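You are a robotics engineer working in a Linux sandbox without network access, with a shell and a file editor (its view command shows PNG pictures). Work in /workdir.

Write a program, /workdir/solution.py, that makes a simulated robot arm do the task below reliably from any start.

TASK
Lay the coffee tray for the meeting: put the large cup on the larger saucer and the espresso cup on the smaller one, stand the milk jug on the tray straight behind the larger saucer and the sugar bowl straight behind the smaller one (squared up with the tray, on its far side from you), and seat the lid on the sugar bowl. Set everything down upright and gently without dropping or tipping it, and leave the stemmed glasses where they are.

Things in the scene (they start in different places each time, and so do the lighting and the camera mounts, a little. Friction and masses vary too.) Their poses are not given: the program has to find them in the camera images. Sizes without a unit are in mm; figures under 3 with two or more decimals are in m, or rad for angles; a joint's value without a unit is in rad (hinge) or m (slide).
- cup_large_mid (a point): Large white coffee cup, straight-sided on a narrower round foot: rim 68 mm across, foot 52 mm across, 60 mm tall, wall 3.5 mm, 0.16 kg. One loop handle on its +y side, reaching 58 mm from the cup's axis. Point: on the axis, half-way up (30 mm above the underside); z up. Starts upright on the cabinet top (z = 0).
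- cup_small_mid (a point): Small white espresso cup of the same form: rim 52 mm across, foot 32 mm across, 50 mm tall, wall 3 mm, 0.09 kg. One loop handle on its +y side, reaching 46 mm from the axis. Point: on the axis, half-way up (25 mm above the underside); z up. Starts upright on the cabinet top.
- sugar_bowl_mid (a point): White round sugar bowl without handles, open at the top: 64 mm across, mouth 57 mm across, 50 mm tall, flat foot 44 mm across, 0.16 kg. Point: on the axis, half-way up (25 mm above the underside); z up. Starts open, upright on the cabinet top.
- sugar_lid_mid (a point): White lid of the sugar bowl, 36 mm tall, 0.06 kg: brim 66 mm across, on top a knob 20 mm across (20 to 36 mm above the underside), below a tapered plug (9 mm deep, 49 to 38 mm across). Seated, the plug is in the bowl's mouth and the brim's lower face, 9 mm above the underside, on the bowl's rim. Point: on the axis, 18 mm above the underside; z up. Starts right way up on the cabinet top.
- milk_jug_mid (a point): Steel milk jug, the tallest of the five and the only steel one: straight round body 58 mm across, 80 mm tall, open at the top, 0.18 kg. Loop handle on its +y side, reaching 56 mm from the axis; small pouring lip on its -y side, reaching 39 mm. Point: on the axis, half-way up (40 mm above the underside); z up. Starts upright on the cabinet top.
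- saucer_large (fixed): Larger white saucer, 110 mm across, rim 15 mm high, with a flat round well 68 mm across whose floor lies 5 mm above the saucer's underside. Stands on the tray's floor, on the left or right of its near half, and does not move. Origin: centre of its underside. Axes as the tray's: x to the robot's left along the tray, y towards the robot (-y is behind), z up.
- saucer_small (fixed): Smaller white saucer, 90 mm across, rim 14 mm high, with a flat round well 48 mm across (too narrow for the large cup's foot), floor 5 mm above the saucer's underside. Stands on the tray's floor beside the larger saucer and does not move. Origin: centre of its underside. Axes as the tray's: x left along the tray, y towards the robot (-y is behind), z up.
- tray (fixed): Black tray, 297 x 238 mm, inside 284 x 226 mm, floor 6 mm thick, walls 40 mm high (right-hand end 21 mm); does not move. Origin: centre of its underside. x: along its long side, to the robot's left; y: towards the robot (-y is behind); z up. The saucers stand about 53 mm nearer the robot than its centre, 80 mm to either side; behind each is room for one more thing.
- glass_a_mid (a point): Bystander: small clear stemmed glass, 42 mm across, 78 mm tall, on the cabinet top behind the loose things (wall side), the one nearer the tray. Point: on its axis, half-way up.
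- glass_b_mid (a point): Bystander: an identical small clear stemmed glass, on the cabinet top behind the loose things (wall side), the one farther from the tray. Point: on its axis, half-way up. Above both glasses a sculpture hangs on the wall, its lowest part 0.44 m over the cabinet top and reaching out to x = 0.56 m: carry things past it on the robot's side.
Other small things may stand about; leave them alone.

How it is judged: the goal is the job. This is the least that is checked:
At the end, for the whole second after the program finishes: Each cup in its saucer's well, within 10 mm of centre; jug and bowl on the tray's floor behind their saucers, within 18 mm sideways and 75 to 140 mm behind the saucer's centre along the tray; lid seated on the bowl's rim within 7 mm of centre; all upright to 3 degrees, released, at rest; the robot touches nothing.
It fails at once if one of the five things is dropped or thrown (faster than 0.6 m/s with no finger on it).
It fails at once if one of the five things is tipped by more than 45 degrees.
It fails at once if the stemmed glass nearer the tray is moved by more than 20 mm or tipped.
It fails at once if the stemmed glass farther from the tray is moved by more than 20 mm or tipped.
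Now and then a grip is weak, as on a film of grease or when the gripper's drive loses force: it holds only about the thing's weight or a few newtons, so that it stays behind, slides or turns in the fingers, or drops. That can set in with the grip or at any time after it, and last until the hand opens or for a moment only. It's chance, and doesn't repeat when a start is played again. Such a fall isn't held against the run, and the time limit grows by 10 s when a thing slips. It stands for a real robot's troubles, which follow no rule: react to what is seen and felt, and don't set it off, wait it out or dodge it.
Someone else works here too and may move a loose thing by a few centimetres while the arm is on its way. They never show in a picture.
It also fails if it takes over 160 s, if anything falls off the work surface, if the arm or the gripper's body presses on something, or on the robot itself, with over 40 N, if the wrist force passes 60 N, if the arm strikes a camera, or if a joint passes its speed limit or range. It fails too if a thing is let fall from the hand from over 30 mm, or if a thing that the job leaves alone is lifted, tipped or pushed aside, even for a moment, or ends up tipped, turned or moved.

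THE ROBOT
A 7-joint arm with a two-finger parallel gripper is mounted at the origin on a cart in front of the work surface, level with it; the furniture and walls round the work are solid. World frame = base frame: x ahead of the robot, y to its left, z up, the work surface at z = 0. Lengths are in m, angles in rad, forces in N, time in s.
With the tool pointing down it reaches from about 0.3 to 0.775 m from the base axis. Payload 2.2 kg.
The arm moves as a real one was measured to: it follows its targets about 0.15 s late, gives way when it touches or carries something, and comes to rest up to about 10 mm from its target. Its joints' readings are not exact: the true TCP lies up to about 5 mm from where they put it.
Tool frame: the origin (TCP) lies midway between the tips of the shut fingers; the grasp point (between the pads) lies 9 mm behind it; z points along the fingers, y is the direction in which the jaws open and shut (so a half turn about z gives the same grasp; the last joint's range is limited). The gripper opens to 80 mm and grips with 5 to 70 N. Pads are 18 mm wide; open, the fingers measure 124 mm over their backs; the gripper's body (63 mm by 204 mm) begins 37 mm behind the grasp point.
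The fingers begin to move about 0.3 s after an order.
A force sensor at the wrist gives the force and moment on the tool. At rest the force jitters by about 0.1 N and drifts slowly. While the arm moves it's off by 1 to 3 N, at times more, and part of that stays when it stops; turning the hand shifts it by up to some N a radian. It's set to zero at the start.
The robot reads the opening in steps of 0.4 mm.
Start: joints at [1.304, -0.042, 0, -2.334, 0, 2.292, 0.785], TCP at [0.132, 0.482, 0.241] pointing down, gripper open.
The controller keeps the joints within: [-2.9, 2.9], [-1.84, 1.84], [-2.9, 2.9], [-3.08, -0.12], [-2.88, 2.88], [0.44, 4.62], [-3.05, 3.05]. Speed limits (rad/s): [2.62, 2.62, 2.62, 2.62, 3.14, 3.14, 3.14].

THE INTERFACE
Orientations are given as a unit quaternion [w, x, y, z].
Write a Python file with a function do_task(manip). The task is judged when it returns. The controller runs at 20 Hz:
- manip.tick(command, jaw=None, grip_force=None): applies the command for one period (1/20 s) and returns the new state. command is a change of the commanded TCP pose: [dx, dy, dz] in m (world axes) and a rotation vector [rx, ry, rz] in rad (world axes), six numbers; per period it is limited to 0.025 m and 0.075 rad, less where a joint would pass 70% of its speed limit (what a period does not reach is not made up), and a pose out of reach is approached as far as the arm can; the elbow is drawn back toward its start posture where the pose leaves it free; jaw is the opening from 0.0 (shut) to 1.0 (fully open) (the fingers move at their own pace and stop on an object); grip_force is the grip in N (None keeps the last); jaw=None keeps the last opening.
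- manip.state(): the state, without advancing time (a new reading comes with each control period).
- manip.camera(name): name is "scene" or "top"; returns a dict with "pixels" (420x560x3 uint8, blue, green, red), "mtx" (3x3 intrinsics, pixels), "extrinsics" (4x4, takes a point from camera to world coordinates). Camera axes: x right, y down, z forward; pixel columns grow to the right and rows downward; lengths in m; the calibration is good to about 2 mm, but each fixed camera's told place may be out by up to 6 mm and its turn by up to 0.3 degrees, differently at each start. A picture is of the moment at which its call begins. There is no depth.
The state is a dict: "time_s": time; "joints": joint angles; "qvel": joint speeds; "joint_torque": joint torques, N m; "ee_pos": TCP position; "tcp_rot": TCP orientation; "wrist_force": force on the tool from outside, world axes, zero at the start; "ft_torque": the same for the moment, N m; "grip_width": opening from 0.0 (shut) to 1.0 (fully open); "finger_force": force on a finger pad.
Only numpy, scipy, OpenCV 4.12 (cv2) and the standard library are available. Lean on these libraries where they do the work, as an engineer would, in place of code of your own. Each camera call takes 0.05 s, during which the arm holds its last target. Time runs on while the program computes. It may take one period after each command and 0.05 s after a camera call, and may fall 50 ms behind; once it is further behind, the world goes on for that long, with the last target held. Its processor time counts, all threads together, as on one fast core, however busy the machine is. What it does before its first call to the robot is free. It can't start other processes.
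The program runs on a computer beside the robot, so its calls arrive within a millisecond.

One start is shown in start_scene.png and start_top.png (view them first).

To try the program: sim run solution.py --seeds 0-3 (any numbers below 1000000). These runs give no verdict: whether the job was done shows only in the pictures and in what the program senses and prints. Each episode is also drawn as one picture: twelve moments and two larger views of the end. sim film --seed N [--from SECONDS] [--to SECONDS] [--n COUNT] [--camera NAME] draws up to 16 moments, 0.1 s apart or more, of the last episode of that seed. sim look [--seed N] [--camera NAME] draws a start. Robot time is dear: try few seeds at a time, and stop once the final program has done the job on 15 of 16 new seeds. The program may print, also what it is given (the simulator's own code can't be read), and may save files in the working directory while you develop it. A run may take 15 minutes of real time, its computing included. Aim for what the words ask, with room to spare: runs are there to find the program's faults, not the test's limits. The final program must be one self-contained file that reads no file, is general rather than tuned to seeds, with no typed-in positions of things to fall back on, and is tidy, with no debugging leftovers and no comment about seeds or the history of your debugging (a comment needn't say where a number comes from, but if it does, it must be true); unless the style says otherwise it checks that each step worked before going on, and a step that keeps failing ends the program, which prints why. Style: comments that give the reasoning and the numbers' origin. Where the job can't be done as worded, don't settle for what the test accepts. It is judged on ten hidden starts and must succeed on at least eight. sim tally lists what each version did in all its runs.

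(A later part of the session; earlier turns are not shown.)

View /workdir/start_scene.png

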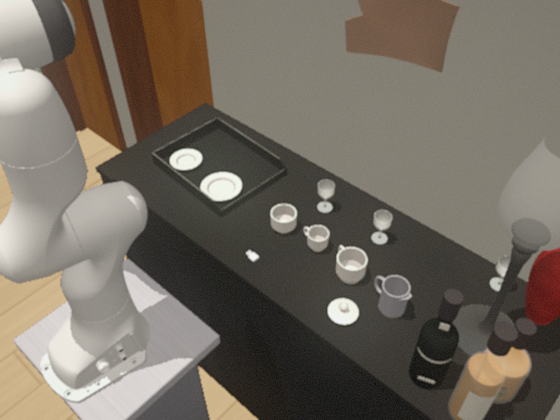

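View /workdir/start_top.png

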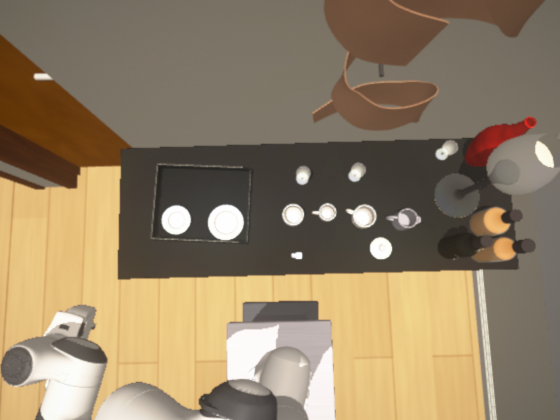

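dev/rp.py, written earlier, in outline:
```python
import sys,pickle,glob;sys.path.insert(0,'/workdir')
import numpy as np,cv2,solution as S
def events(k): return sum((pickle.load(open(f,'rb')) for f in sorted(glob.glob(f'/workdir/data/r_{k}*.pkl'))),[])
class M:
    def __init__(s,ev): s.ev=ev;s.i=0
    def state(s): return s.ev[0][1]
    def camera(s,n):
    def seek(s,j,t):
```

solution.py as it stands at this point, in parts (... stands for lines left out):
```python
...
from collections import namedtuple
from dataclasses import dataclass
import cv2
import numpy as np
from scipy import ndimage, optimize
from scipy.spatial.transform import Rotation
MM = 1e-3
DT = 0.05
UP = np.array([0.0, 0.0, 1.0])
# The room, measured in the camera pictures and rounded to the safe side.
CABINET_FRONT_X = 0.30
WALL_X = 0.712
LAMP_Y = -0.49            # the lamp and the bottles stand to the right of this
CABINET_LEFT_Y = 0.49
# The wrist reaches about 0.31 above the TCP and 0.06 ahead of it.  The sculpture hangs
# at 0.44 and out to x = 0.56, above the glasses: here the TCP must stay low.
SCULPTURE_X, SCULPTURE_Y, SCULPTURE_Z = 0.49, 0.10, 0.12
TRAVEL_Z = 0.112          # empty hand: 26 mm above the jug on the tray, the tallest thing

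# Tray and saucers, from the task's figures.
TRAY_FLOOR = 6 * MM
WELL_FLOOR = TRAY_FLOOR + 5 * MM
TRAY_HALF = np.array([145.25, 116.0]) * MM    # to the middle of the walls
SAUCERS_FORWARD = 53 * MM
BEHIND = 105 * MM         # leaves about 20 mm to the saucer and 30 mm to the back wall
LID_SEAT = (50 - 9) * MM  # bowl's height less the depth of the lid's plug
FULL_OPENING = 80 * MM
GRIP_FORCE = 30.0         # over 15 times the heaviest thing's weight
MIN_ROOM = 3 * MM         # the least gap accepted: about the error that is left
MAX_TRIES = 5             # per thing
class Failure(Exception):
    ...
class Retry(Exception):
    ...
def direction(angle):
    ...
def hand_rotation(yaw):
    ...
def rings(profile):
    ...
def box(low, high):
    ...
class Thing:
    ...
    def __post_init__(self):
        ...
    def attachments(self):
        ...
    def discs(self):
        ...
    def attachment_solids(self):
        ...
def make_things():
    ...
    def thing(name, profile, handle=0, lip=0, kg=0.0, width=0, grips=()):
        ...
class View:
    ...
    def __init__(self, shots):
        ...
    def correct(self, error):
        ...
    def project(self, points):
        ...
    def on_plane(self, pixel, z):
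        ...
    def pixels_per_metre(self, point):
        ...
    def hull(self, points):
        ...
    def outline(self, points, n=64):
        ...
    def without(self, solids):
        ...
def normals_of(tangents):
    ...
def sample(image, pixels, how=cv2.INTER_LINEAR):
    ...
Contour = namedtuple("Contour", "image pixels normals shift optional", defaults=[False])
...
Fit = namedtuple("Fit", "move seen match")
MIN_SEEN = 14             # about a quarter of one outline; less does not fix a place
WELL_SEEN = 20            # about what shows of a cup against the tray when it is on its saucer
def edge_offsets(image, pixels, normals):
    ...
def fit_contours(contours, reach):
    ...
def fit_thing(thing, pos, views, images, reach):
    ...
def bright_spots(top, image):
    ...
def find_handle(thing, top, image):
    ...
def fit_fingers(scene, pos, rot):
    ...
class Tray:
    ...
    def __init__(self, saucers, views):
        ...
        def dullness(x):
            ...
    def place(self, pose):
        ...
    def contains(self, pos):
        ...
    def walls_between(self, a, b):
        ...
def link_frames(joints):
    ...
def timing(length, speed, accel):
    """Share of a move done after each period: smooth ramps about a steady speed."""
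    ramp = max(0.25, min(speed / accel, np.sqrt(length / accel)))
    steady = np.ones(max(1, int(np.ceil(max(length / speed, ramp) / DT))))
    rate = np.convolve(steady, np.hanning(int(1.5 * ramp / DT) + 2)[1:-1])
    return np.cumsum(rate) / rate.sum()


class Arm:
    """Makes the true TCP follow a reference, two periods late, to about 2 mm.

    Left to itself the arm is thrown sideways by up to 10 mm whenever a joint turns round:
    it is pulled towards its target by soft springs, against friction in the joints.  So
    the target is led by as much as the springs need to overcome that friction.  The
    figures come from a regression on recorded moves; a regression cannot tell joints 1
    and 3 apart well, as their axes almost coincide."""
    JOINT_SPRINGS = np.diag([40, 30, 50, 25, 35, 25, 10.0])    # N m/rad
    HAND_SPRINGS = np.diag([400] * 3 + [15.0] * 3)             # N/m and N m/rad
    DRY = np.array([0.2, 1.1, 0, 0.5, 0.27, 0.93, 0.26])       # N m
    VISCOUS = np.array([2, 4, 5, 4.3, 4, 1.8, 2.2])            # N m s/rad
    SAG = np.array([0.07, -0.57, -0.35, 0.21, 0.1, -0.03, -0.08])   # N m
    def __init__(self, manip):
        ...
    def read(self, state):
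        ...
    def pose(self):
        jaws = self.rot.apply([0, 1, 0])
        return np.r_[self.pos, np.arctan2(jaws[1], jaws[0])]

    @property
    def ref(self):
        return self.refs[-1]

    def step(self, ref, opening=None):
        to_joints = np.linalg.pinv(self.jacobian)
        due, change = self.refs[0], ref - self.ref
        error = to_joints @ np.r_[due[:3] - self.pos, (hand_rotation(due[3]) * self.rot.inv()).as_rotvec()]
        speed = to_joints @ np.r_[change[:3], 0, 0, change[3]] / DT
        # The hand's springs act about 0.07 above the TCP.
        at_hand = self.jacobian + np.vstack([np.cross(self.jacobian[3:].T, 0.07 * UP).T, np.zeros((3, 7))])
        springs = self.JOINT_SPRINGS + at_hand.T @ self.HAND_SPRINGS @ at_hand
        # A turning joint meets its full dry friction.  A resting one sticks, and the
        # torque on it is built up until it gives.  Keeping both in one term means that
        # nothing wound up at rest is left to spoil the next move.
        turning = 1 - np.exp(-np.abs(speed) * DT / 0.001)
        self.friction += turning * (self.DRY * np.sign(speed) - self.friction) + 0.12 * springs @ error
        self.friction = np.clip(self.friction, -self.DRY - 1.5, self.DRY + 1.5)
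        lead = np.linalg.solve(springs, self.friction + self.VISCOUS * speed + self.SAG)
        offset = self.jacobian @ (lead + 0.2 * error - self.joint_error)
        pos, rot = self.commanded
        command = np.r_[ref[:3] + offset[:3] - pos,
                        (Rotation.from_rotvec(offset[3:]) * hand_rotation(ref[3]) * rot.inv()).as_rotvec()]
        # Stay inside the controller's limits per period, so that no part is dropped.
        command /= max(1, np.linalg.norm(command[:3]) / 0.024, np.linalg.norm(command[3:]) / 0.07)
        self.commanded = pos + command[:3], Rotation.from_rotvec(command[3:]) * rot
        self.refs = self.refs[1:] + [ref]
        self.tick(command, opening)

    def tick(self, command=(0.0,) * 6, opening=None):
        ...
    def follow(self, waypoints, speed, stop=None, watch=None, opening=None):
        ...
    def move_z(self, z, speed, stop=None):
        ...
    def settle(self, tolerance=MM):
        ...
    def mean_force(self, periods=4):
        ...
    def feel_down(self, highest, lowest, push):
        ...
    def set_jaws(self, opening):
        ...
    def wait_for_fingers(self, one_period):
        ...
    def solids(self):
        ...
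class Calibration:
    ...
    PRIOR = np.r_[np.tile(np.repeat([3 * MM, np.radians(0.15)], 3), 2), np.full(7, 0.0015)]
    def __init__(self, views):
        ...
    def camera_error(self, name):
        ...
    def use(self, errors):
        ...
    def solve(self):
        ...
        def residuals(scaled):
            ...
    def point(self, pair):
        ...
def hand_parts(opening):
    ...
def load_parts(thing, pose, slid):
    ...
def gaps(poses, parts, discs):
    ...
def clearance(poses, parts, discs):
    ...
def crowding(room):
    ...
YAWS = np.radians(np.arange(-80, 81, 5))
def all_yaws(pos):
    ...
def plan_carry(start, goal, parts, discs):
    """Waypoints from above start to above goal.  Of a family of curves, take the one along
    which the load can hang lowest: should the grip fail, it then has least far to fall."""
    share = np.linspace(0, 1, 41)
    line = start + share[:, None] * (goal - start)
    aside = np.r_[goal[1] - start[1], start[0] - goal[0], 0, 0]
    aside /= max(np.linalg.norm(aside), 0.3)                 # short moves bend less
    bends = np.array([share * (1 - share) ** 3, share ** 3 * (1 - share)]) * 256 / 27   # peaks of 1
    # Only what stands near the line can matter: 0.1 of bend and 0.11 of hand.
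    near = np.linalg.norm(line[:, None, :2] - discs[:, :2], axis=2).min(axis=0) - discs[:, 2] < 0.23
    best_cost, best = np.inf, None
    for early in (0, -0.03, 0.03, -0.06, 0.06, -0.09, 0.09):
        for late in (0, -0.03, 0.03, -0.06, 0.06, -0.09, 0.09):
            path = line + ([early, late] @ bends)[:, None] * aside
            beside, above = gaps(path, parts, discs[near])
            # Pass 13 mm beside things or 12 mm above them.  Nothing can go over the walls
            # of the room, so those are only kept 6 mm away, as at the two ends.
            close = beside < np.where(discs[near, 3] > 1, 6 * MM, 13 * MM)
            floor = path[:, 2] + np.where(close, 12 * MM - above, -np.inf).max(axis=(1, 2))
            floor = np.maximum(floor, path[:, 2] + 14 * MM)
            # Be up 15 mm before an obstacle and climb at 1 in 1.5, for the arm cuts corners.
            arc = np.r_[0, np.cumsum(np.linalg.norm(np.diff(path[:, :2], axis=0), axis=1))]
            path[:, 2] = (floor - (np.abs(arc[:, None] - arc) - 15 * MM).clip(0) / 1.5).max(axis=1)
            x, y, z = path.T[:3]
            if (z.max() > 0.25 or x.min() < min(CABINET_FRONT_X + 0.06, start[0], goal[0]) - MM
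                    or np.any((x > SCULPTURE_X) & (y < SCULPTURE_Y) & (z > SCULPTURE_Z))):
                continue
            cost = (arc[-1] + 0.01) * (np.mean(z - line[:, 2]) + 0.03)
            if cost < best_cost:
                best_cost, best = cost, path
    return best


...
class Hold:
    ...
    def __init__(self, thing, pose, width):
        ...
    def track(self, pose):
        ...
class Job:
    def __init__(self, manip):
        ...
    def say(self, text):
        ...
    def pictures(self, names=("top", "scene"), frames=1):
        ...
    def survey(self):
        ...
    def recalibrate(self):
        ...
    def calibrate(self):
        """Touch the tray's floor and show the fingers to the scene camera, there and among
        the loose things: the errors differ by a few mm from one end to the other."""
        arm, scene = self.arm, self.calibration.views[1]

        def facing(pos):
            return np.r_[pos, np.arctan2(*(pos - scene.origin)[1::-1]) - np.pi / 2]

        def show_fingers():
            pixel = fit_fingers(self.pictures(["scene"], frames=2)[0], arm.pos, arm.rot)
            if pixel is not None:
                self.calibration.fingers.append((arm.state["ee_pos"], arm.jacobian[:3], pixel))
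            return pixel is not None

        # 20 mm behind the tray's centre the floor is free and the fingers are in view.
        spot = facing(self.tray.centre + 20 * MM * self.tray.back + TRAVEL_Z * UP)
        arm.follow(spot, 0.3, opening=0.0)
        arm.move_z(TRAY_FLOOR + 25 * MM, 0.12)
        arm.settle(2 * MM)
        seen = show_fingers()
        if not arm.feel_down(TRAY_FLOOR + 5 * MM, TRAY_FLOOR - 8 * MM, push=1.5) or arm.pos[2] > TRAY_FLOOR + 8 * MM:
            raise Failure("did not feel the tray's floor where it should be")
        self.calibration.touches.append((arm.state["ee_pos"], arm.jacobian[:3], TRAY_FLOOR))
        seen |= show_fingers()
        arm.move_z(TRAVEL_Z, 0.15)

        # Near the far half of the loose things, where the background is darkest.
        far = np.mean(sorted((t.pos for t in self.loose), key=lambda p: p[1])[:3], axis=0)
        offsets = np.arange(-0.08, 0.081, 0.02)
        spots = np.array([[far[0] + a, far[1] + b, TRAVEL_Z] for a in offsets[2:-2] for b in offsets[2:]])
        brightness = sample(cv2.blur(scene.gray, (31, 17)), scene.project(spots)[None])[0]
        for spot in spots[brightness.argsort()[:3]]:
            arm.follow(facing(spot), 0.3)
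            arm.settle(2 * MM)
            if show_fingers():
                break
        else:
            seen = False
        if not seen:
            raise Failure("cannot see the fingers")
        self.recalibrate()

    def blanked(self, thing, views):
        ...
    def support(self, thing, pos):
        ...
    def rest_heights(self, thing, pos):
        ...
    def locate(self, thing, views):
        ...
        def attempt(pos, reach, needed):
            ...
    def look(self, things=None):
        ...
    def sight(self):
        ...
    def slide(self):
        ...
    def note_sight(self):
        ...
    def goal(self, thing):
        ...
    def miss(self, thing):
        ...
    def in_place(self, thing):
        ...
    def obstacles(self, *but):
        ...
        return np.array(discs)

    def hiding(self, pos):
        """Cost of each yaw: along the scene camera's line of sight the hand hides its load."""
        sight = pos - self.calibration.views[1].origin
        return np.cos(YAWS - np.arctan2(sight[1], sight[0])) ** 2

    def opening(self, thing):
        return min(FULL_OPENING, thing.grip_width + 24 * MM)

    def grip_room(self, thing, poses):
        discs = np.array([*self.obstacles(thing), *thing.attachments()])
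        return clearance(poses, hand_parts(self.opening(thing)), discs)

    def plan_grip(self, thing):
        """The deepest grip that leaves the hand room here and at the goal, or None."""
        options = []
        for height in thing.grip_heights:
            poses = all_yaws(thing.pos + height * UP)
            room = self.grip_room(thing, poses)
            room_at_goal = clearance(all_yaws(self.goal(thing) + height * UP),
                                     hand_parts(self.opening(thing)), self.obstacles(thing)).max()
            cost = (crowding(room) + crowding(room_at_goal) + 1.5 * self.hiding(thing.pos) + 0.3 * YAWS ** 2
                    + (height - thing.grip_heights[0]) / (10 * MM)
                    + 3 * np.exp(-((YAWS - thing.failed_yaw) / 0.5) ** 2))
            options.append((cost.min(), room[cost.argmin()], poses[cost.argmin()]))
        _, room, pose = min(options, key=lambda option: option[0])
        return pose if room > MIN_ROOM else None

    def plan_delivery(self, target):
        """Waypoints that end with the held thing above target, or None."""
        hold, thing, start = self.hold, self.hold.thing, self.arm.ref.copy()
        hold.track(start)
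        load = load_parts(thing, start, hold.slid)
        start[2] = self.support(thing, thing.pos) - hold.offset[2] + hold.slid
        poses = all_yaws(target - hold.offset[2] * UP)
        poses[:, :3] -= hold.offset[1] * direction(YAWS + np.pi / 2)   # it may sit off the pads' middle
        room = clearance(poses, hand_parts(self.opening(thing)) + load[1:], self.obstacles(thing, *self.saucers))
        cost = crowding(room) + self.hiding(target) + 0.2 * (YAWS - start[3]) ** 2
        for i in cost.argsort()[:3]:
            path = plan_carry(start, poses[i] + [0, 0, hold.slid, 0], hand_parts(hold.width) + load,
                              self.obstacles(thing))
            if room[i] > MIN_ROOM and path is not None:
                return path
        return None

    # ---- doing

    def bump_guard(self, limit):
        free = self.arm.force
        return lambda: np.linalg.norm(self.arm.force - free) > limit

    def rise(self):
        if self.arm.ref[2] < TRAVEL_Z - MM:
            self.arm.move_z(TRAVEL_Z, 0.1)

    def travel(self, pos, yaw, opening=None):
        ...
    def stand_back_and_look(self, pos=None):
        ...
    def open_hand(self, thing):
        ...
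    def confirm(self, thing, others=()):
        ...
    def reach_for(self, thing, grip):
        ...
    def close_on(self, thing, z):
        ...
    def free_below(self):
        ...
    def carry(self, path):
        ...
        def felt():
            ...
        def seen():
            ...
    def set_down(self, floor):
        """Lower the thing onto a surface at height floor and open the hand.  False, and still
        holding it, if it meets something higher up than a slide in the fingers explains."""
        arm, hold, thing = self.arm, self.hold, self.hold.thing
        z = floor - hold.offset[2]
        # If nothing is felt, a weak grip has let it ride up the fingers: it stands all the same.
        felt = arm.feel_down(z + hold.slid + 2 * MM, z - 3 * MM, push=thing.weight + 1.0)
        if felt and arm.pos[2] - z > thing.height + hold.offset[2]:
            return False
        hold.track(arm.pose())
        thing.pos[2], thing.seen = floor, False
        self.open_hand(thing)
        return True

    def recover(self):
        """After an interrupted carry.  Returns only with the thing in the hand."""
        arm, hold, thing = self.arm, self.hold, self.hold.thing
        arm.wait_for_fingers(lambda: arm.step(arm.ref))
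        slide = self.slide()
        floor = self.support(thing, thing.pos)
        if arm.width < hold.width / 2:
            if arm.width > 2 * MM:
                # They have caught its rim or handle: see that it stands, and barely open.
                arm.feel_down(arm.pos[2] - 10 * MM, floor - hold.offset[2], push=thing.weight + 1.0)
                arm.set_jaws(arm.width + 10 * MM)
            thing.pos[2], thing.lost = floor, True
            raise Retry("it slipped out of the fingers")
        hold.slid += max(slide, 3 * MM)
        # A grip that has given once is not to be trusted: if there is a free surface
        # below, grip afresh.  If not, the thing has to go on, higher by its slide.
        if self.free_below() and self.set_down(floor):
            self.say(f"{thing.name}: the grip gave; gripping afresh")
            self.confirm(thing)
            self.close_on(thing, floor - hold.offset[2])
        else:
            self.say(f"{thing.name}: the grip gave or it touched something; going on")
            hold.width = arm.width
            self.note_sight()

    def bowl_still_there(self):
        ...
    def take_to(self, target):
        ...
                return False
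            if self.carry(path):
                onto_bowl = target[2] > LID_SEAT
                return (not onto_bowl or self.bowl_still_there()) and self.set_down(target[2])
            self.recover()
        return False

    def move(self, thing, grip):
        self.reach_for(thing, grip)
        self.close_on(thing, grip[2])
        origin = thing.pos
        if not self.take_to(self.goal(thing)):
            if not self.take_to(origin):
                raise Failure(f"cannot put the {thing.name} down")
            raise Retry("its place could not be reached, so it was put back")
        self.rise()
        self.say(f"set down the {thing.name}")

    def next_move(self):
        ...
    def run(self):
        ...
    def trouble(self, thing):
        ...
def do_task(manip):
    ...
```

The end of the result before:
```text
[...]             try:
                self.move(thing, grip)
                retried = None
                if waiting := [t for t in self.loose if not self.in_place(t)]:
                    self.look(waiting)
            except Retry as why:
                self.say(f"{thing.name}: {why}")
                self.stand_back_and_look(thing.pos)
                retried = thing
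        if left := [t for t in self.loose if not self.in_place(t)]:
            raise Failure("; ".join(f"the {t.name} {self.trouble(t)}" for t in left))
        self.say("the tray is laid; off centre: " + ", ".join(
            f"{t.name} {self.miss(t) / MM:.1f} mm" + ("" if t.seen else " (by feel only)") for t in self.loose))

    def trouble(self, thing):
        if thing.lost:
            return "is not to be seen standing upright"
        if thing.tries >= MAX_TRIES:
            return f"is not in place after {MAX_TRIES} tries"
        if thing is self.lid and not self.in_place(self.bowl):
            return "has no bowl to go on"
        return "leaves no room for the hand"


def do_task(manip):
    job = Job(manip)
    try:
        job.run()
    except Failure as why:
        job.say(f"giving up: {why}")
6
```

```bash
cd /workdir; python3 - <<'E'
s=open('solution.py').read()
def rep(a,b):
    global s
    assert s.count(a)==1,a
    s=s.replace(a,b)
rep('''    the target is led by as much as the springs need to overcome that friction.  The
    figures come from a regression on recorded moves; a regression cannot tell joints 1
    and 3 apart well, as their axes almost coincide."""''','''    the target is led by as much as the springs need to overcome that friction.  The joint
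    springs are assumed, as usual for such a controller; given those, the other figures
    were fitted to recorded moves and rounded.  Joints 1 and 3 are almost in line and could
    not be told apart well."""''')
rep('''    def step(self, ref, opening=None):
''','''    def step(self, ref, opening=None):
        """One period towards ref.  The feedback gains (0.2, and 0.12 per period for the
        integral) are low because the arm's delay makes it hunt at high ones."""
''')
rep('SCULPTURE_X, SCULPTURE_Y, SCULPTURE_Z = 0.49, 0.10, 0.12','SCULPTURE_X, SCULPTURE_Y, SCULPTURE_Z = 0.50, 0.03, 0.125')
rep('''so those are only kept 6 mm away, as at the two ends.
            close = beside < np.where(discs[near, 3] > 1, 6 * MM, 13 * MM)''','''so those only get the least room, as at the two ends.
            close = beside < np.where(discs[near, 3] > 1, MIN_ROOM, 13 * MM)''')
rep('''            floor = np.maximum(floor, path[:, 2] + 14 * MM)
''','''            floor = np.maximum(floor, path[:, 2] + 14 * MM)   # clear of the surface itself
''')
rep('''        if felt and arm.pos[2] - z >''','''        if arm.width < hold.width / 2:
            self.give_up_hold()
        if felt and arm.pos[2] - z >''')
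rep('''        slide = self.slide()
        floor = self.support(thing, thing.pos)
        if arm.width < hold.width / 2:
            if arm.width > 2 * MM:
                # They have caught its rim or handle: see that it stands, and barely open.
                arm.feel_down(arm.pos[2] - 10 * MM, floor - hold.offset[2], push=thing.weight + 1.0)
                arm.set_jaws(arm.width + 10 * MM)
            thing.pos[2], thing.lost = floor, True
            raise Retry("it slipped out of the fingers")
        hold.slid += max(slide, 3 * MM)
''','''        if arm.width < hold.width / 2:
            self.give_up_hold()
        hold.slid += max(self.slide(), 3 * MM)
        floor = self.support(thing, thing.pos)
''')
rep('''    def recover(self):''','''    def give_up_hold(self):
        """The fingers have closed on nothing, or on much less than the thing's width."""
        arm, hold, thing = self.arm, self.hold, self.hold.thing
        arm.wait_for_fingers(arm.tick)
        hold.track(arm.pose())
        floor = self.support(thing, thing.pos)
        if arm.width > 2 * MM:
            # They have caught its rim or handle: see that it stands, and barely open.
            arm.feel_down(arm.pos[2] - 10 * MM, floor - hold.offset[2], push=thing.weight + 1.0)
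            arm.set_jaws(arm.width + 10 * MM)
        thing.pos[2], thing.lost = floor, True
        raise Retry("it slipped out of the fingers")

    def recover(self):''')
rep('''        # If nothing is felt, a weak grip has let it ride up the fingers: it stands all the same.
''','''        # Down once the surface bears its weight and 1 N more.  If nothing is felt, a weak
        # grip has let it ride up the fingers, and it stands all the same.
''')
rep('''        if not arm.feel_down(TRAY_FLOOR + 5 * MM, TRAY_FLOOR - 8 * MM, push=1.5) or arm.pos[2] > TRAY_FLOOR + 8 * MM:
''','''        # The joints' readings may put the floor 5 mm too high or too low.
        felt = arm.feel_down(TRAY_FLOOR + 5 * MM, TRAY_FLOOR - 8 * MM, push=1.5)
        if not felt or arm.pos[2] > TRAY_FLOOR + 8 * MM:
''')
rep('''        room = clearance(poses, hand_parts(self.opening(thing)) + load[1:], self.obstacles(thing, *self.saucers))
''','''        # The yaw decides the room for the opening hand and for the handle.
        room = clearance(poses, hand_parts(self.opening(thing)) + load[1:],
                         self.obstacles(thing, *self.saucers))
''')
rep('''            cost = (crowding(room) + crowding(room_at_goal) + 1.5''','''            # Room comes first; then a clear view, little turning, a deep grip, and a
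            # different direction from one that has just failed.
            cost = (crowding(room) + crowding(room_at_goal) + 1.5''')
rep('''    def opening(self, thing):
''','''    def opening(self, thing):
        """12 mm of room on each side, as far as the gripper allows."""
''')
rep('''    def bump_guard(self, limit):
''','''    def bump_guard(self, limit):
        """A test for a knock.  The force reads up to 3 N wrong in motion, so limit is more."""
''')
rep('''    def move(self, thing, grip):
''','''    def move(self, thing, grip):
        """One try at putting a thing in its place."""
''')
rep('''        self.weight''','''        self.weight''') if 0 else None
open('solution.py','w').write(s)
E
cat > dev/mc.py <<'E'
from rp import *
import copy,collections
class M0:
    def __init__(s,d): s.d=d
    def state(s): return s.d['state']
    def camera(s,n): return s.d[n][0]
j=S.Job(M0(pickle.load(open('/workdir/data/s1.pkl','rb'))));j.survey();g=np.random.default_rng(int(sys.argv[1]));C=collections.Counter();rooms=[];H=[]
for n in range(100):
    j.tray.place(np.array([g.uniform(.475,.55),g.uniform(.22,.285),g.uniform(-.14,.14)]));sg=g.choice([-1,1])
    for k,s in enumerate(j.saucers): s.pos=j.tray.centre+sg*(1-2*k)*(.08+g.uniform(-.003,.003))*j.tray.left-(.053+g.uniform(-.003,.003))*j.tray.back+[0,0,.006]
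    for t,y in zip(g.permutation(j.loose[:4]),(-.04,-.16,-.272,-.385)): t.pos=np.array([g.uniform(.45,.49),y+g.uniform(-.007,.007),0]);t.yaw=np.pi/2+g.uniform(-.65,.65)
    j.lid.pos=np.array([g.uniform(.35,.37),g.uniform(-.33,-.29),0]);j.things[7].pos=np.array([g.uniform(.575,.605),g.uniform(-.1,-.04),0]);j.things[8].pos=np.array([g.uniform(.575,.605),g.uniform(-.3,-.2),0])
    t=j.loose[g.integers(5)];p=t.pos
    for _ in range(50):
        t.pos=p+S.direction(g.uniform(0,7))*g.uniform(.015,.035);D=j.obstacles(t)
        if min((np.linalg.norm(D[:,:2]-d[:2],axis=1)-D[:,2]-d[2]).min() for d in t.discs())>.004: break
    else: t.pos=p
    while (st:=j.next_move()):
        t,grip=st;r=j.grip_room(t,grip[None])[0];j.arm.refs=[grip]*3;j.hold=S.Hold(t,grip,t.grip_width);path=j.plan_delivery(j.goal(t))
        if path is None: C['nopath '+t.name]+=1;print(t.name,grip*1e3,j.goal(t)*1e3)
        else: j.hold.track(path[-1]);H.append(path[:,2].max()-grip[2])
        rooms.append(r);t.pos=j.goal(t)
    C['done' if all(map(j.in_place,j.loose)) else 'stuck']+=1
print(C,np.percentile(rooms,[0,1,5,50])*1e3,np.percentile(H,[25,50,75,95,100])*1e3)
E
for i in 1 2 3; do OMP_NUM_THREADS=1 python3 dev/mc.py $i & done; wait
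python3 - <<'E'
import sys;sys.path.insert(0,'/workdir/dev')
from rp import *
for k in ('f104c','34a11'):
    T=[e[1] for e in events(k) if e[0]=='t'];t=np.array([s['time_s'] for s in T]);f=np.array([s['wrist_force'][2] for s in T])
    from scipy.signal import find_peaks
    i,_=find_peaks(f,2.5,distance=30);print([(round(t[a],1),round(f[a],1),round((T[a-3]['ee_pos'][2]-T[a-1]['ee_pos'][2])/.1*1e3)) for a in i].__repr__().replace('np.float64',''))
E
```

```text
Counter({'done': 100}) [ 4.   9.  10.9 13.8] [33. 33. 68. 83. 98.]
Counter({'done': 100}) [ 5.1  8.9 11.  13.8] [33. 37. 68. 83. 98.]
Counter({'done': 100}) [ 5.   8.2 10.8 13.9] [33. 37. 68. 83. 98.]
[((6.1), (7.3), 8), ((49.8), (2.6), 0), ((62.0), (4.9), 0), ((78.0), (2.7), 0), ((99.9), (3.2), 9), ((118.0), (2.6), 0)]
[((6.5), (9.5), 0), ((19.5), (6.4), 0), ((39.7), (3.3), 14), ((58.0), (2.8), 0), ((72.7), (4.5), 0), ((88.7), (3.9), 0)]
```

```bash
cd /workdir; rm -f data/r_*; md5sum solution.py; sim run solution.py --seeds 100-103; sim run solution.py --seeds 104-107
```

```text
79b1c15c697945f2aac4db147ef07fcd  solution.py
seed 100: ran (148.63 s, 0.33 s of it while the program computed)
  peaks (forces smoothed over 0.04 s; joint_speed as a share of its limit): {'wrist_N': 8.31, 'joint_speed': 0.39}
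  printed:
      26.3 s  set down the jug
      41.7 s  set down the bowl
      58.7 s  set down the espresso cup
      71.1 s  large cup: its place could not be reached, so it was put back
      84.9 s  large cup: its place could not be reached, so it was put back
      95.9 s  large cup: the grip gave; gripping afresh
     102.1 s  large cup: its place could not be reached, so it was put back
     117.0 s  large cup: the grip gave; gripping afresh
     127.8 s  set down the large cup
     144.5 s  set down the lid
     147.2 s  the tray is laid; off centre: large cup 1.7 mm, espresso cup 2.7 mm, jug 1.5 mm, bowl 0.6 mm, lid 1.4 mm
seed 101: ran (99.62 s, 0.17 s of it while the program computed)
  peaks (forces smoothed over 0.04 s; joint_speed as a share of its limit): {'wrist_N': 8.15, 'joint_speed': 0.37}
  printed:
      25.7 s  set down the espresso cup
      41.7 s  set down the jug
      59.4 s  set down the bowl
      68.4 s  large cup: the grip gave; gripping afresh
      79.4 s  set down the large cup
      95.7 s  set down the lid
      98.2 s  the tray is laid; off centre: large cup 1.4 mm, espresso cup 2.2 mm, jug 0.7 mm, bowl 1.4 mm, lid 0.3 mm
seed 102: ran (103.22 s, 0.17 s of it while the program computed)
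  peaks (forces smoothed over 0.04 s; joint_speed as a share of its limit): {'wrist_N': 8.98, 'joint_speed': 0.42}; upsets: ['cup_large was moved 26 mm at 8.4 s']
  printed:
      15.1 s  the large cup is 26 mm from where it was
      15.1 s  large cup: it is no longer where it was
      31.7 s  set down the large cup
      48.1 s  set down the espresso cup
      64.5 s  set down the jug
      82.0 s  set down the bowl
      99.4 s  set down the lid
     101.8 s  the tray is laid; off centre: large cup 1.0 mm, espresso cup 2.2 mm, jug 1.0 mm, bowl 0.6 mm, lid 1.7 mm
seed 103: ran (93.22 s, 0.17 s of it while the program computed)
  peaks (forces smoothed over 0.04 s; joint_speed as a share of its limit): {'wrist_N': 10.05, 'joint_speed': 0.28}; upsets: ['cup_large was moved 18 mm at 9.2 s']
  printed:
      14.4 s  the large cup is 18 mm from where it was
      25.7 s  set down the jug
      40.8 s  set down the bowl
      56.6 s  set down the large cup
      73.3 s  set down the espresso cup
      89.1 s  set down the lid
      91.8 s  the tray is laid; off centre: large cup 2.3 mm, espresso cup 1.2 mm, jug 1.3 mm, bowl 0.5 mm, lid 1.5 mm
seed 100 drawn, picture: /workdir/pics/film_39_100.png
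seed 101 drawn, picture: /workdir/pics/film_39_101.png
seed 102 drawn, picture: /workdir/pics/film_39_102.png
seed 103 drawn, picture: /workdir/pics/film_39_103.png
4 run
seed 104: ran (98.35 s, 0.1 s of it while the program computed)
  peaks (forces smoothed over 0.04 s; joint_speed as a share of its limit): {'wrist_N': 7.9, 'joint_speed': 0.37}
  printed:
      24.9 s  set down the bowl
      35.9 s  jug: the grip gave or it touched something; going on
      43.7 s  set down the jug
      59.9 s  set down the espresso cup
      77.9 s  set down the large cup
      94.2 s  set down the lid
      97.0 s  the tray is laid; off centre: large cup 0.5 mm, espresso cup 1.5 mm, jug 1.4 mm, bowl 0.1 mm, lid 0.7 mm
seed 105: ran (102.07 s, 0.17 s of it while the program computed)
  peaks (forces smoothed over 0.04 s; joint_speed as a share of its limit): {'wrist_N': 7.35, 'joint_speed': 0.37}; upsets: ['cup_large was moved 29 mm at 9.1 s']
  printed:
      14.8 s  the large cup is 29 mm from where it was
      14.8 s  bowl: something has come too near it
      32.2 s  set down the bowl
      46.6 s  set down the large cup
      62.7 s  set down the jug
      81.1 s  set down the espresso cup
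      98.2 s  set down the lid
     100.7 s  the tray is laid; off centre: large cup 2.4 mm, espresso cup 2.2 mm, jug 1.4 mm, bowl 1.2 mm, lid 2.0 mm
seed 106: ran (95.07 s, 0.17 s of it while the program computed)
  peaks (forces smoothed over 0.04 s; joint_speed as a share of its limit): {'wrist_N': 8.93, 'joint_speed': 0.36}
  printed:
      24.5 s  set down the espresso cup
      38.7 s  set down the bowl
      55.9 s  set down the jug
      74.3 s  set down the large cup
      90.9 s  set down the lid
      93.7 s  the tray is laid; off centre: large cup 1.0 mm, espresso cup 2.1 mm, jug 1.1 mm, bowl 0.7 mm, lid 1.6 mm
seed 107: ran (102.19 s, 0.24 s of it while the program computed)
  peaks (forces smoothed over 0.04 s; joint_speed as a share of its limit): {'wrist_N': 8.58, 'joint_speed': 0.31}
  printed:
      19.5 s  bowl: the grip gave; gripping afresh
      29.5 s  set down the bowl
      33.6 s  the bowl is 5 mm from where it was
      45.0 s  set down the jug
      59.8 s  set down the large cup
      68.5 s  espresso cup: the grip gave; gripping afresh
      81.3 s  set down the espresso cup
      98.3 s  set down the lid
     100.8 s  the tray is laid; off centre: large cup 2.0 mm, espresso cup 1.6 mm, jug 0.8 mm, bowl 4.7 mm, lid 0.8 mm
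seed 104 drawn, picture: /workdir/pics/film_43_104.png
seed 105 drawn, picture: /workdir/pics/film_43_105.png
seed 106 drawn, picture: /workdir/pics/film_43_106.png
seed 107 drawn, picture: /workdir/pics/film_43_107.png
4 run
```

View /workdir/pics/film_39_100.png

```bash
cd /workdir; sim film --seed 104 --from 33 --to 42 --n 12; sim film --seed 107 --from 19 --to 30 --n 12; sim film --seed 100 --from 63 --to 71 --n 8
```

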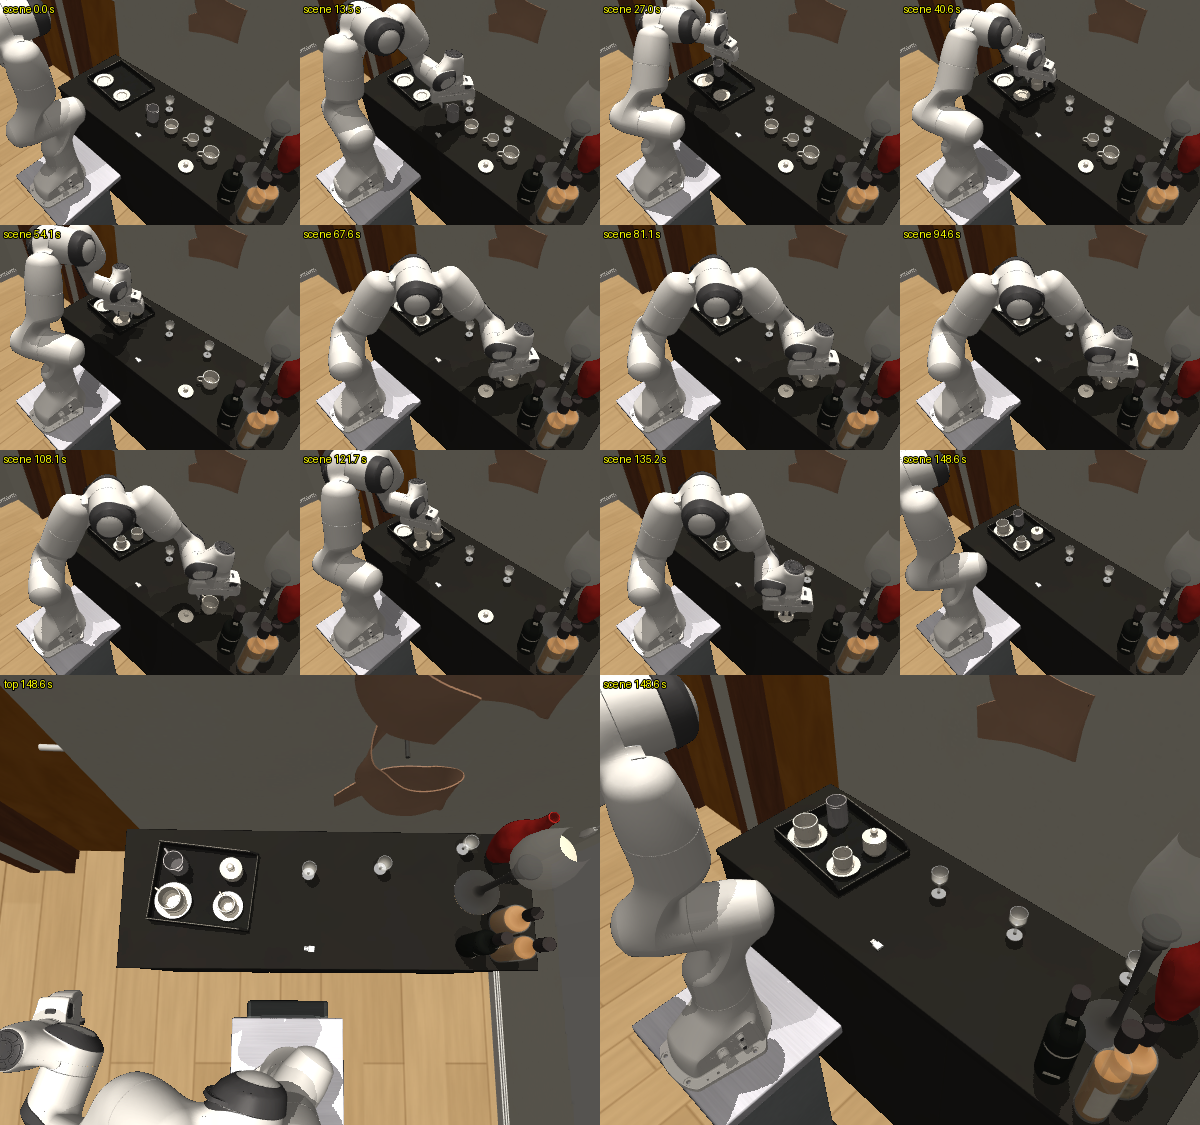

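```text
picture: /workdir/pics/part_1_104.png
picture: /workdir/pics/part_2_107.png
picture: /workdir/pics/part_3_100.png
```

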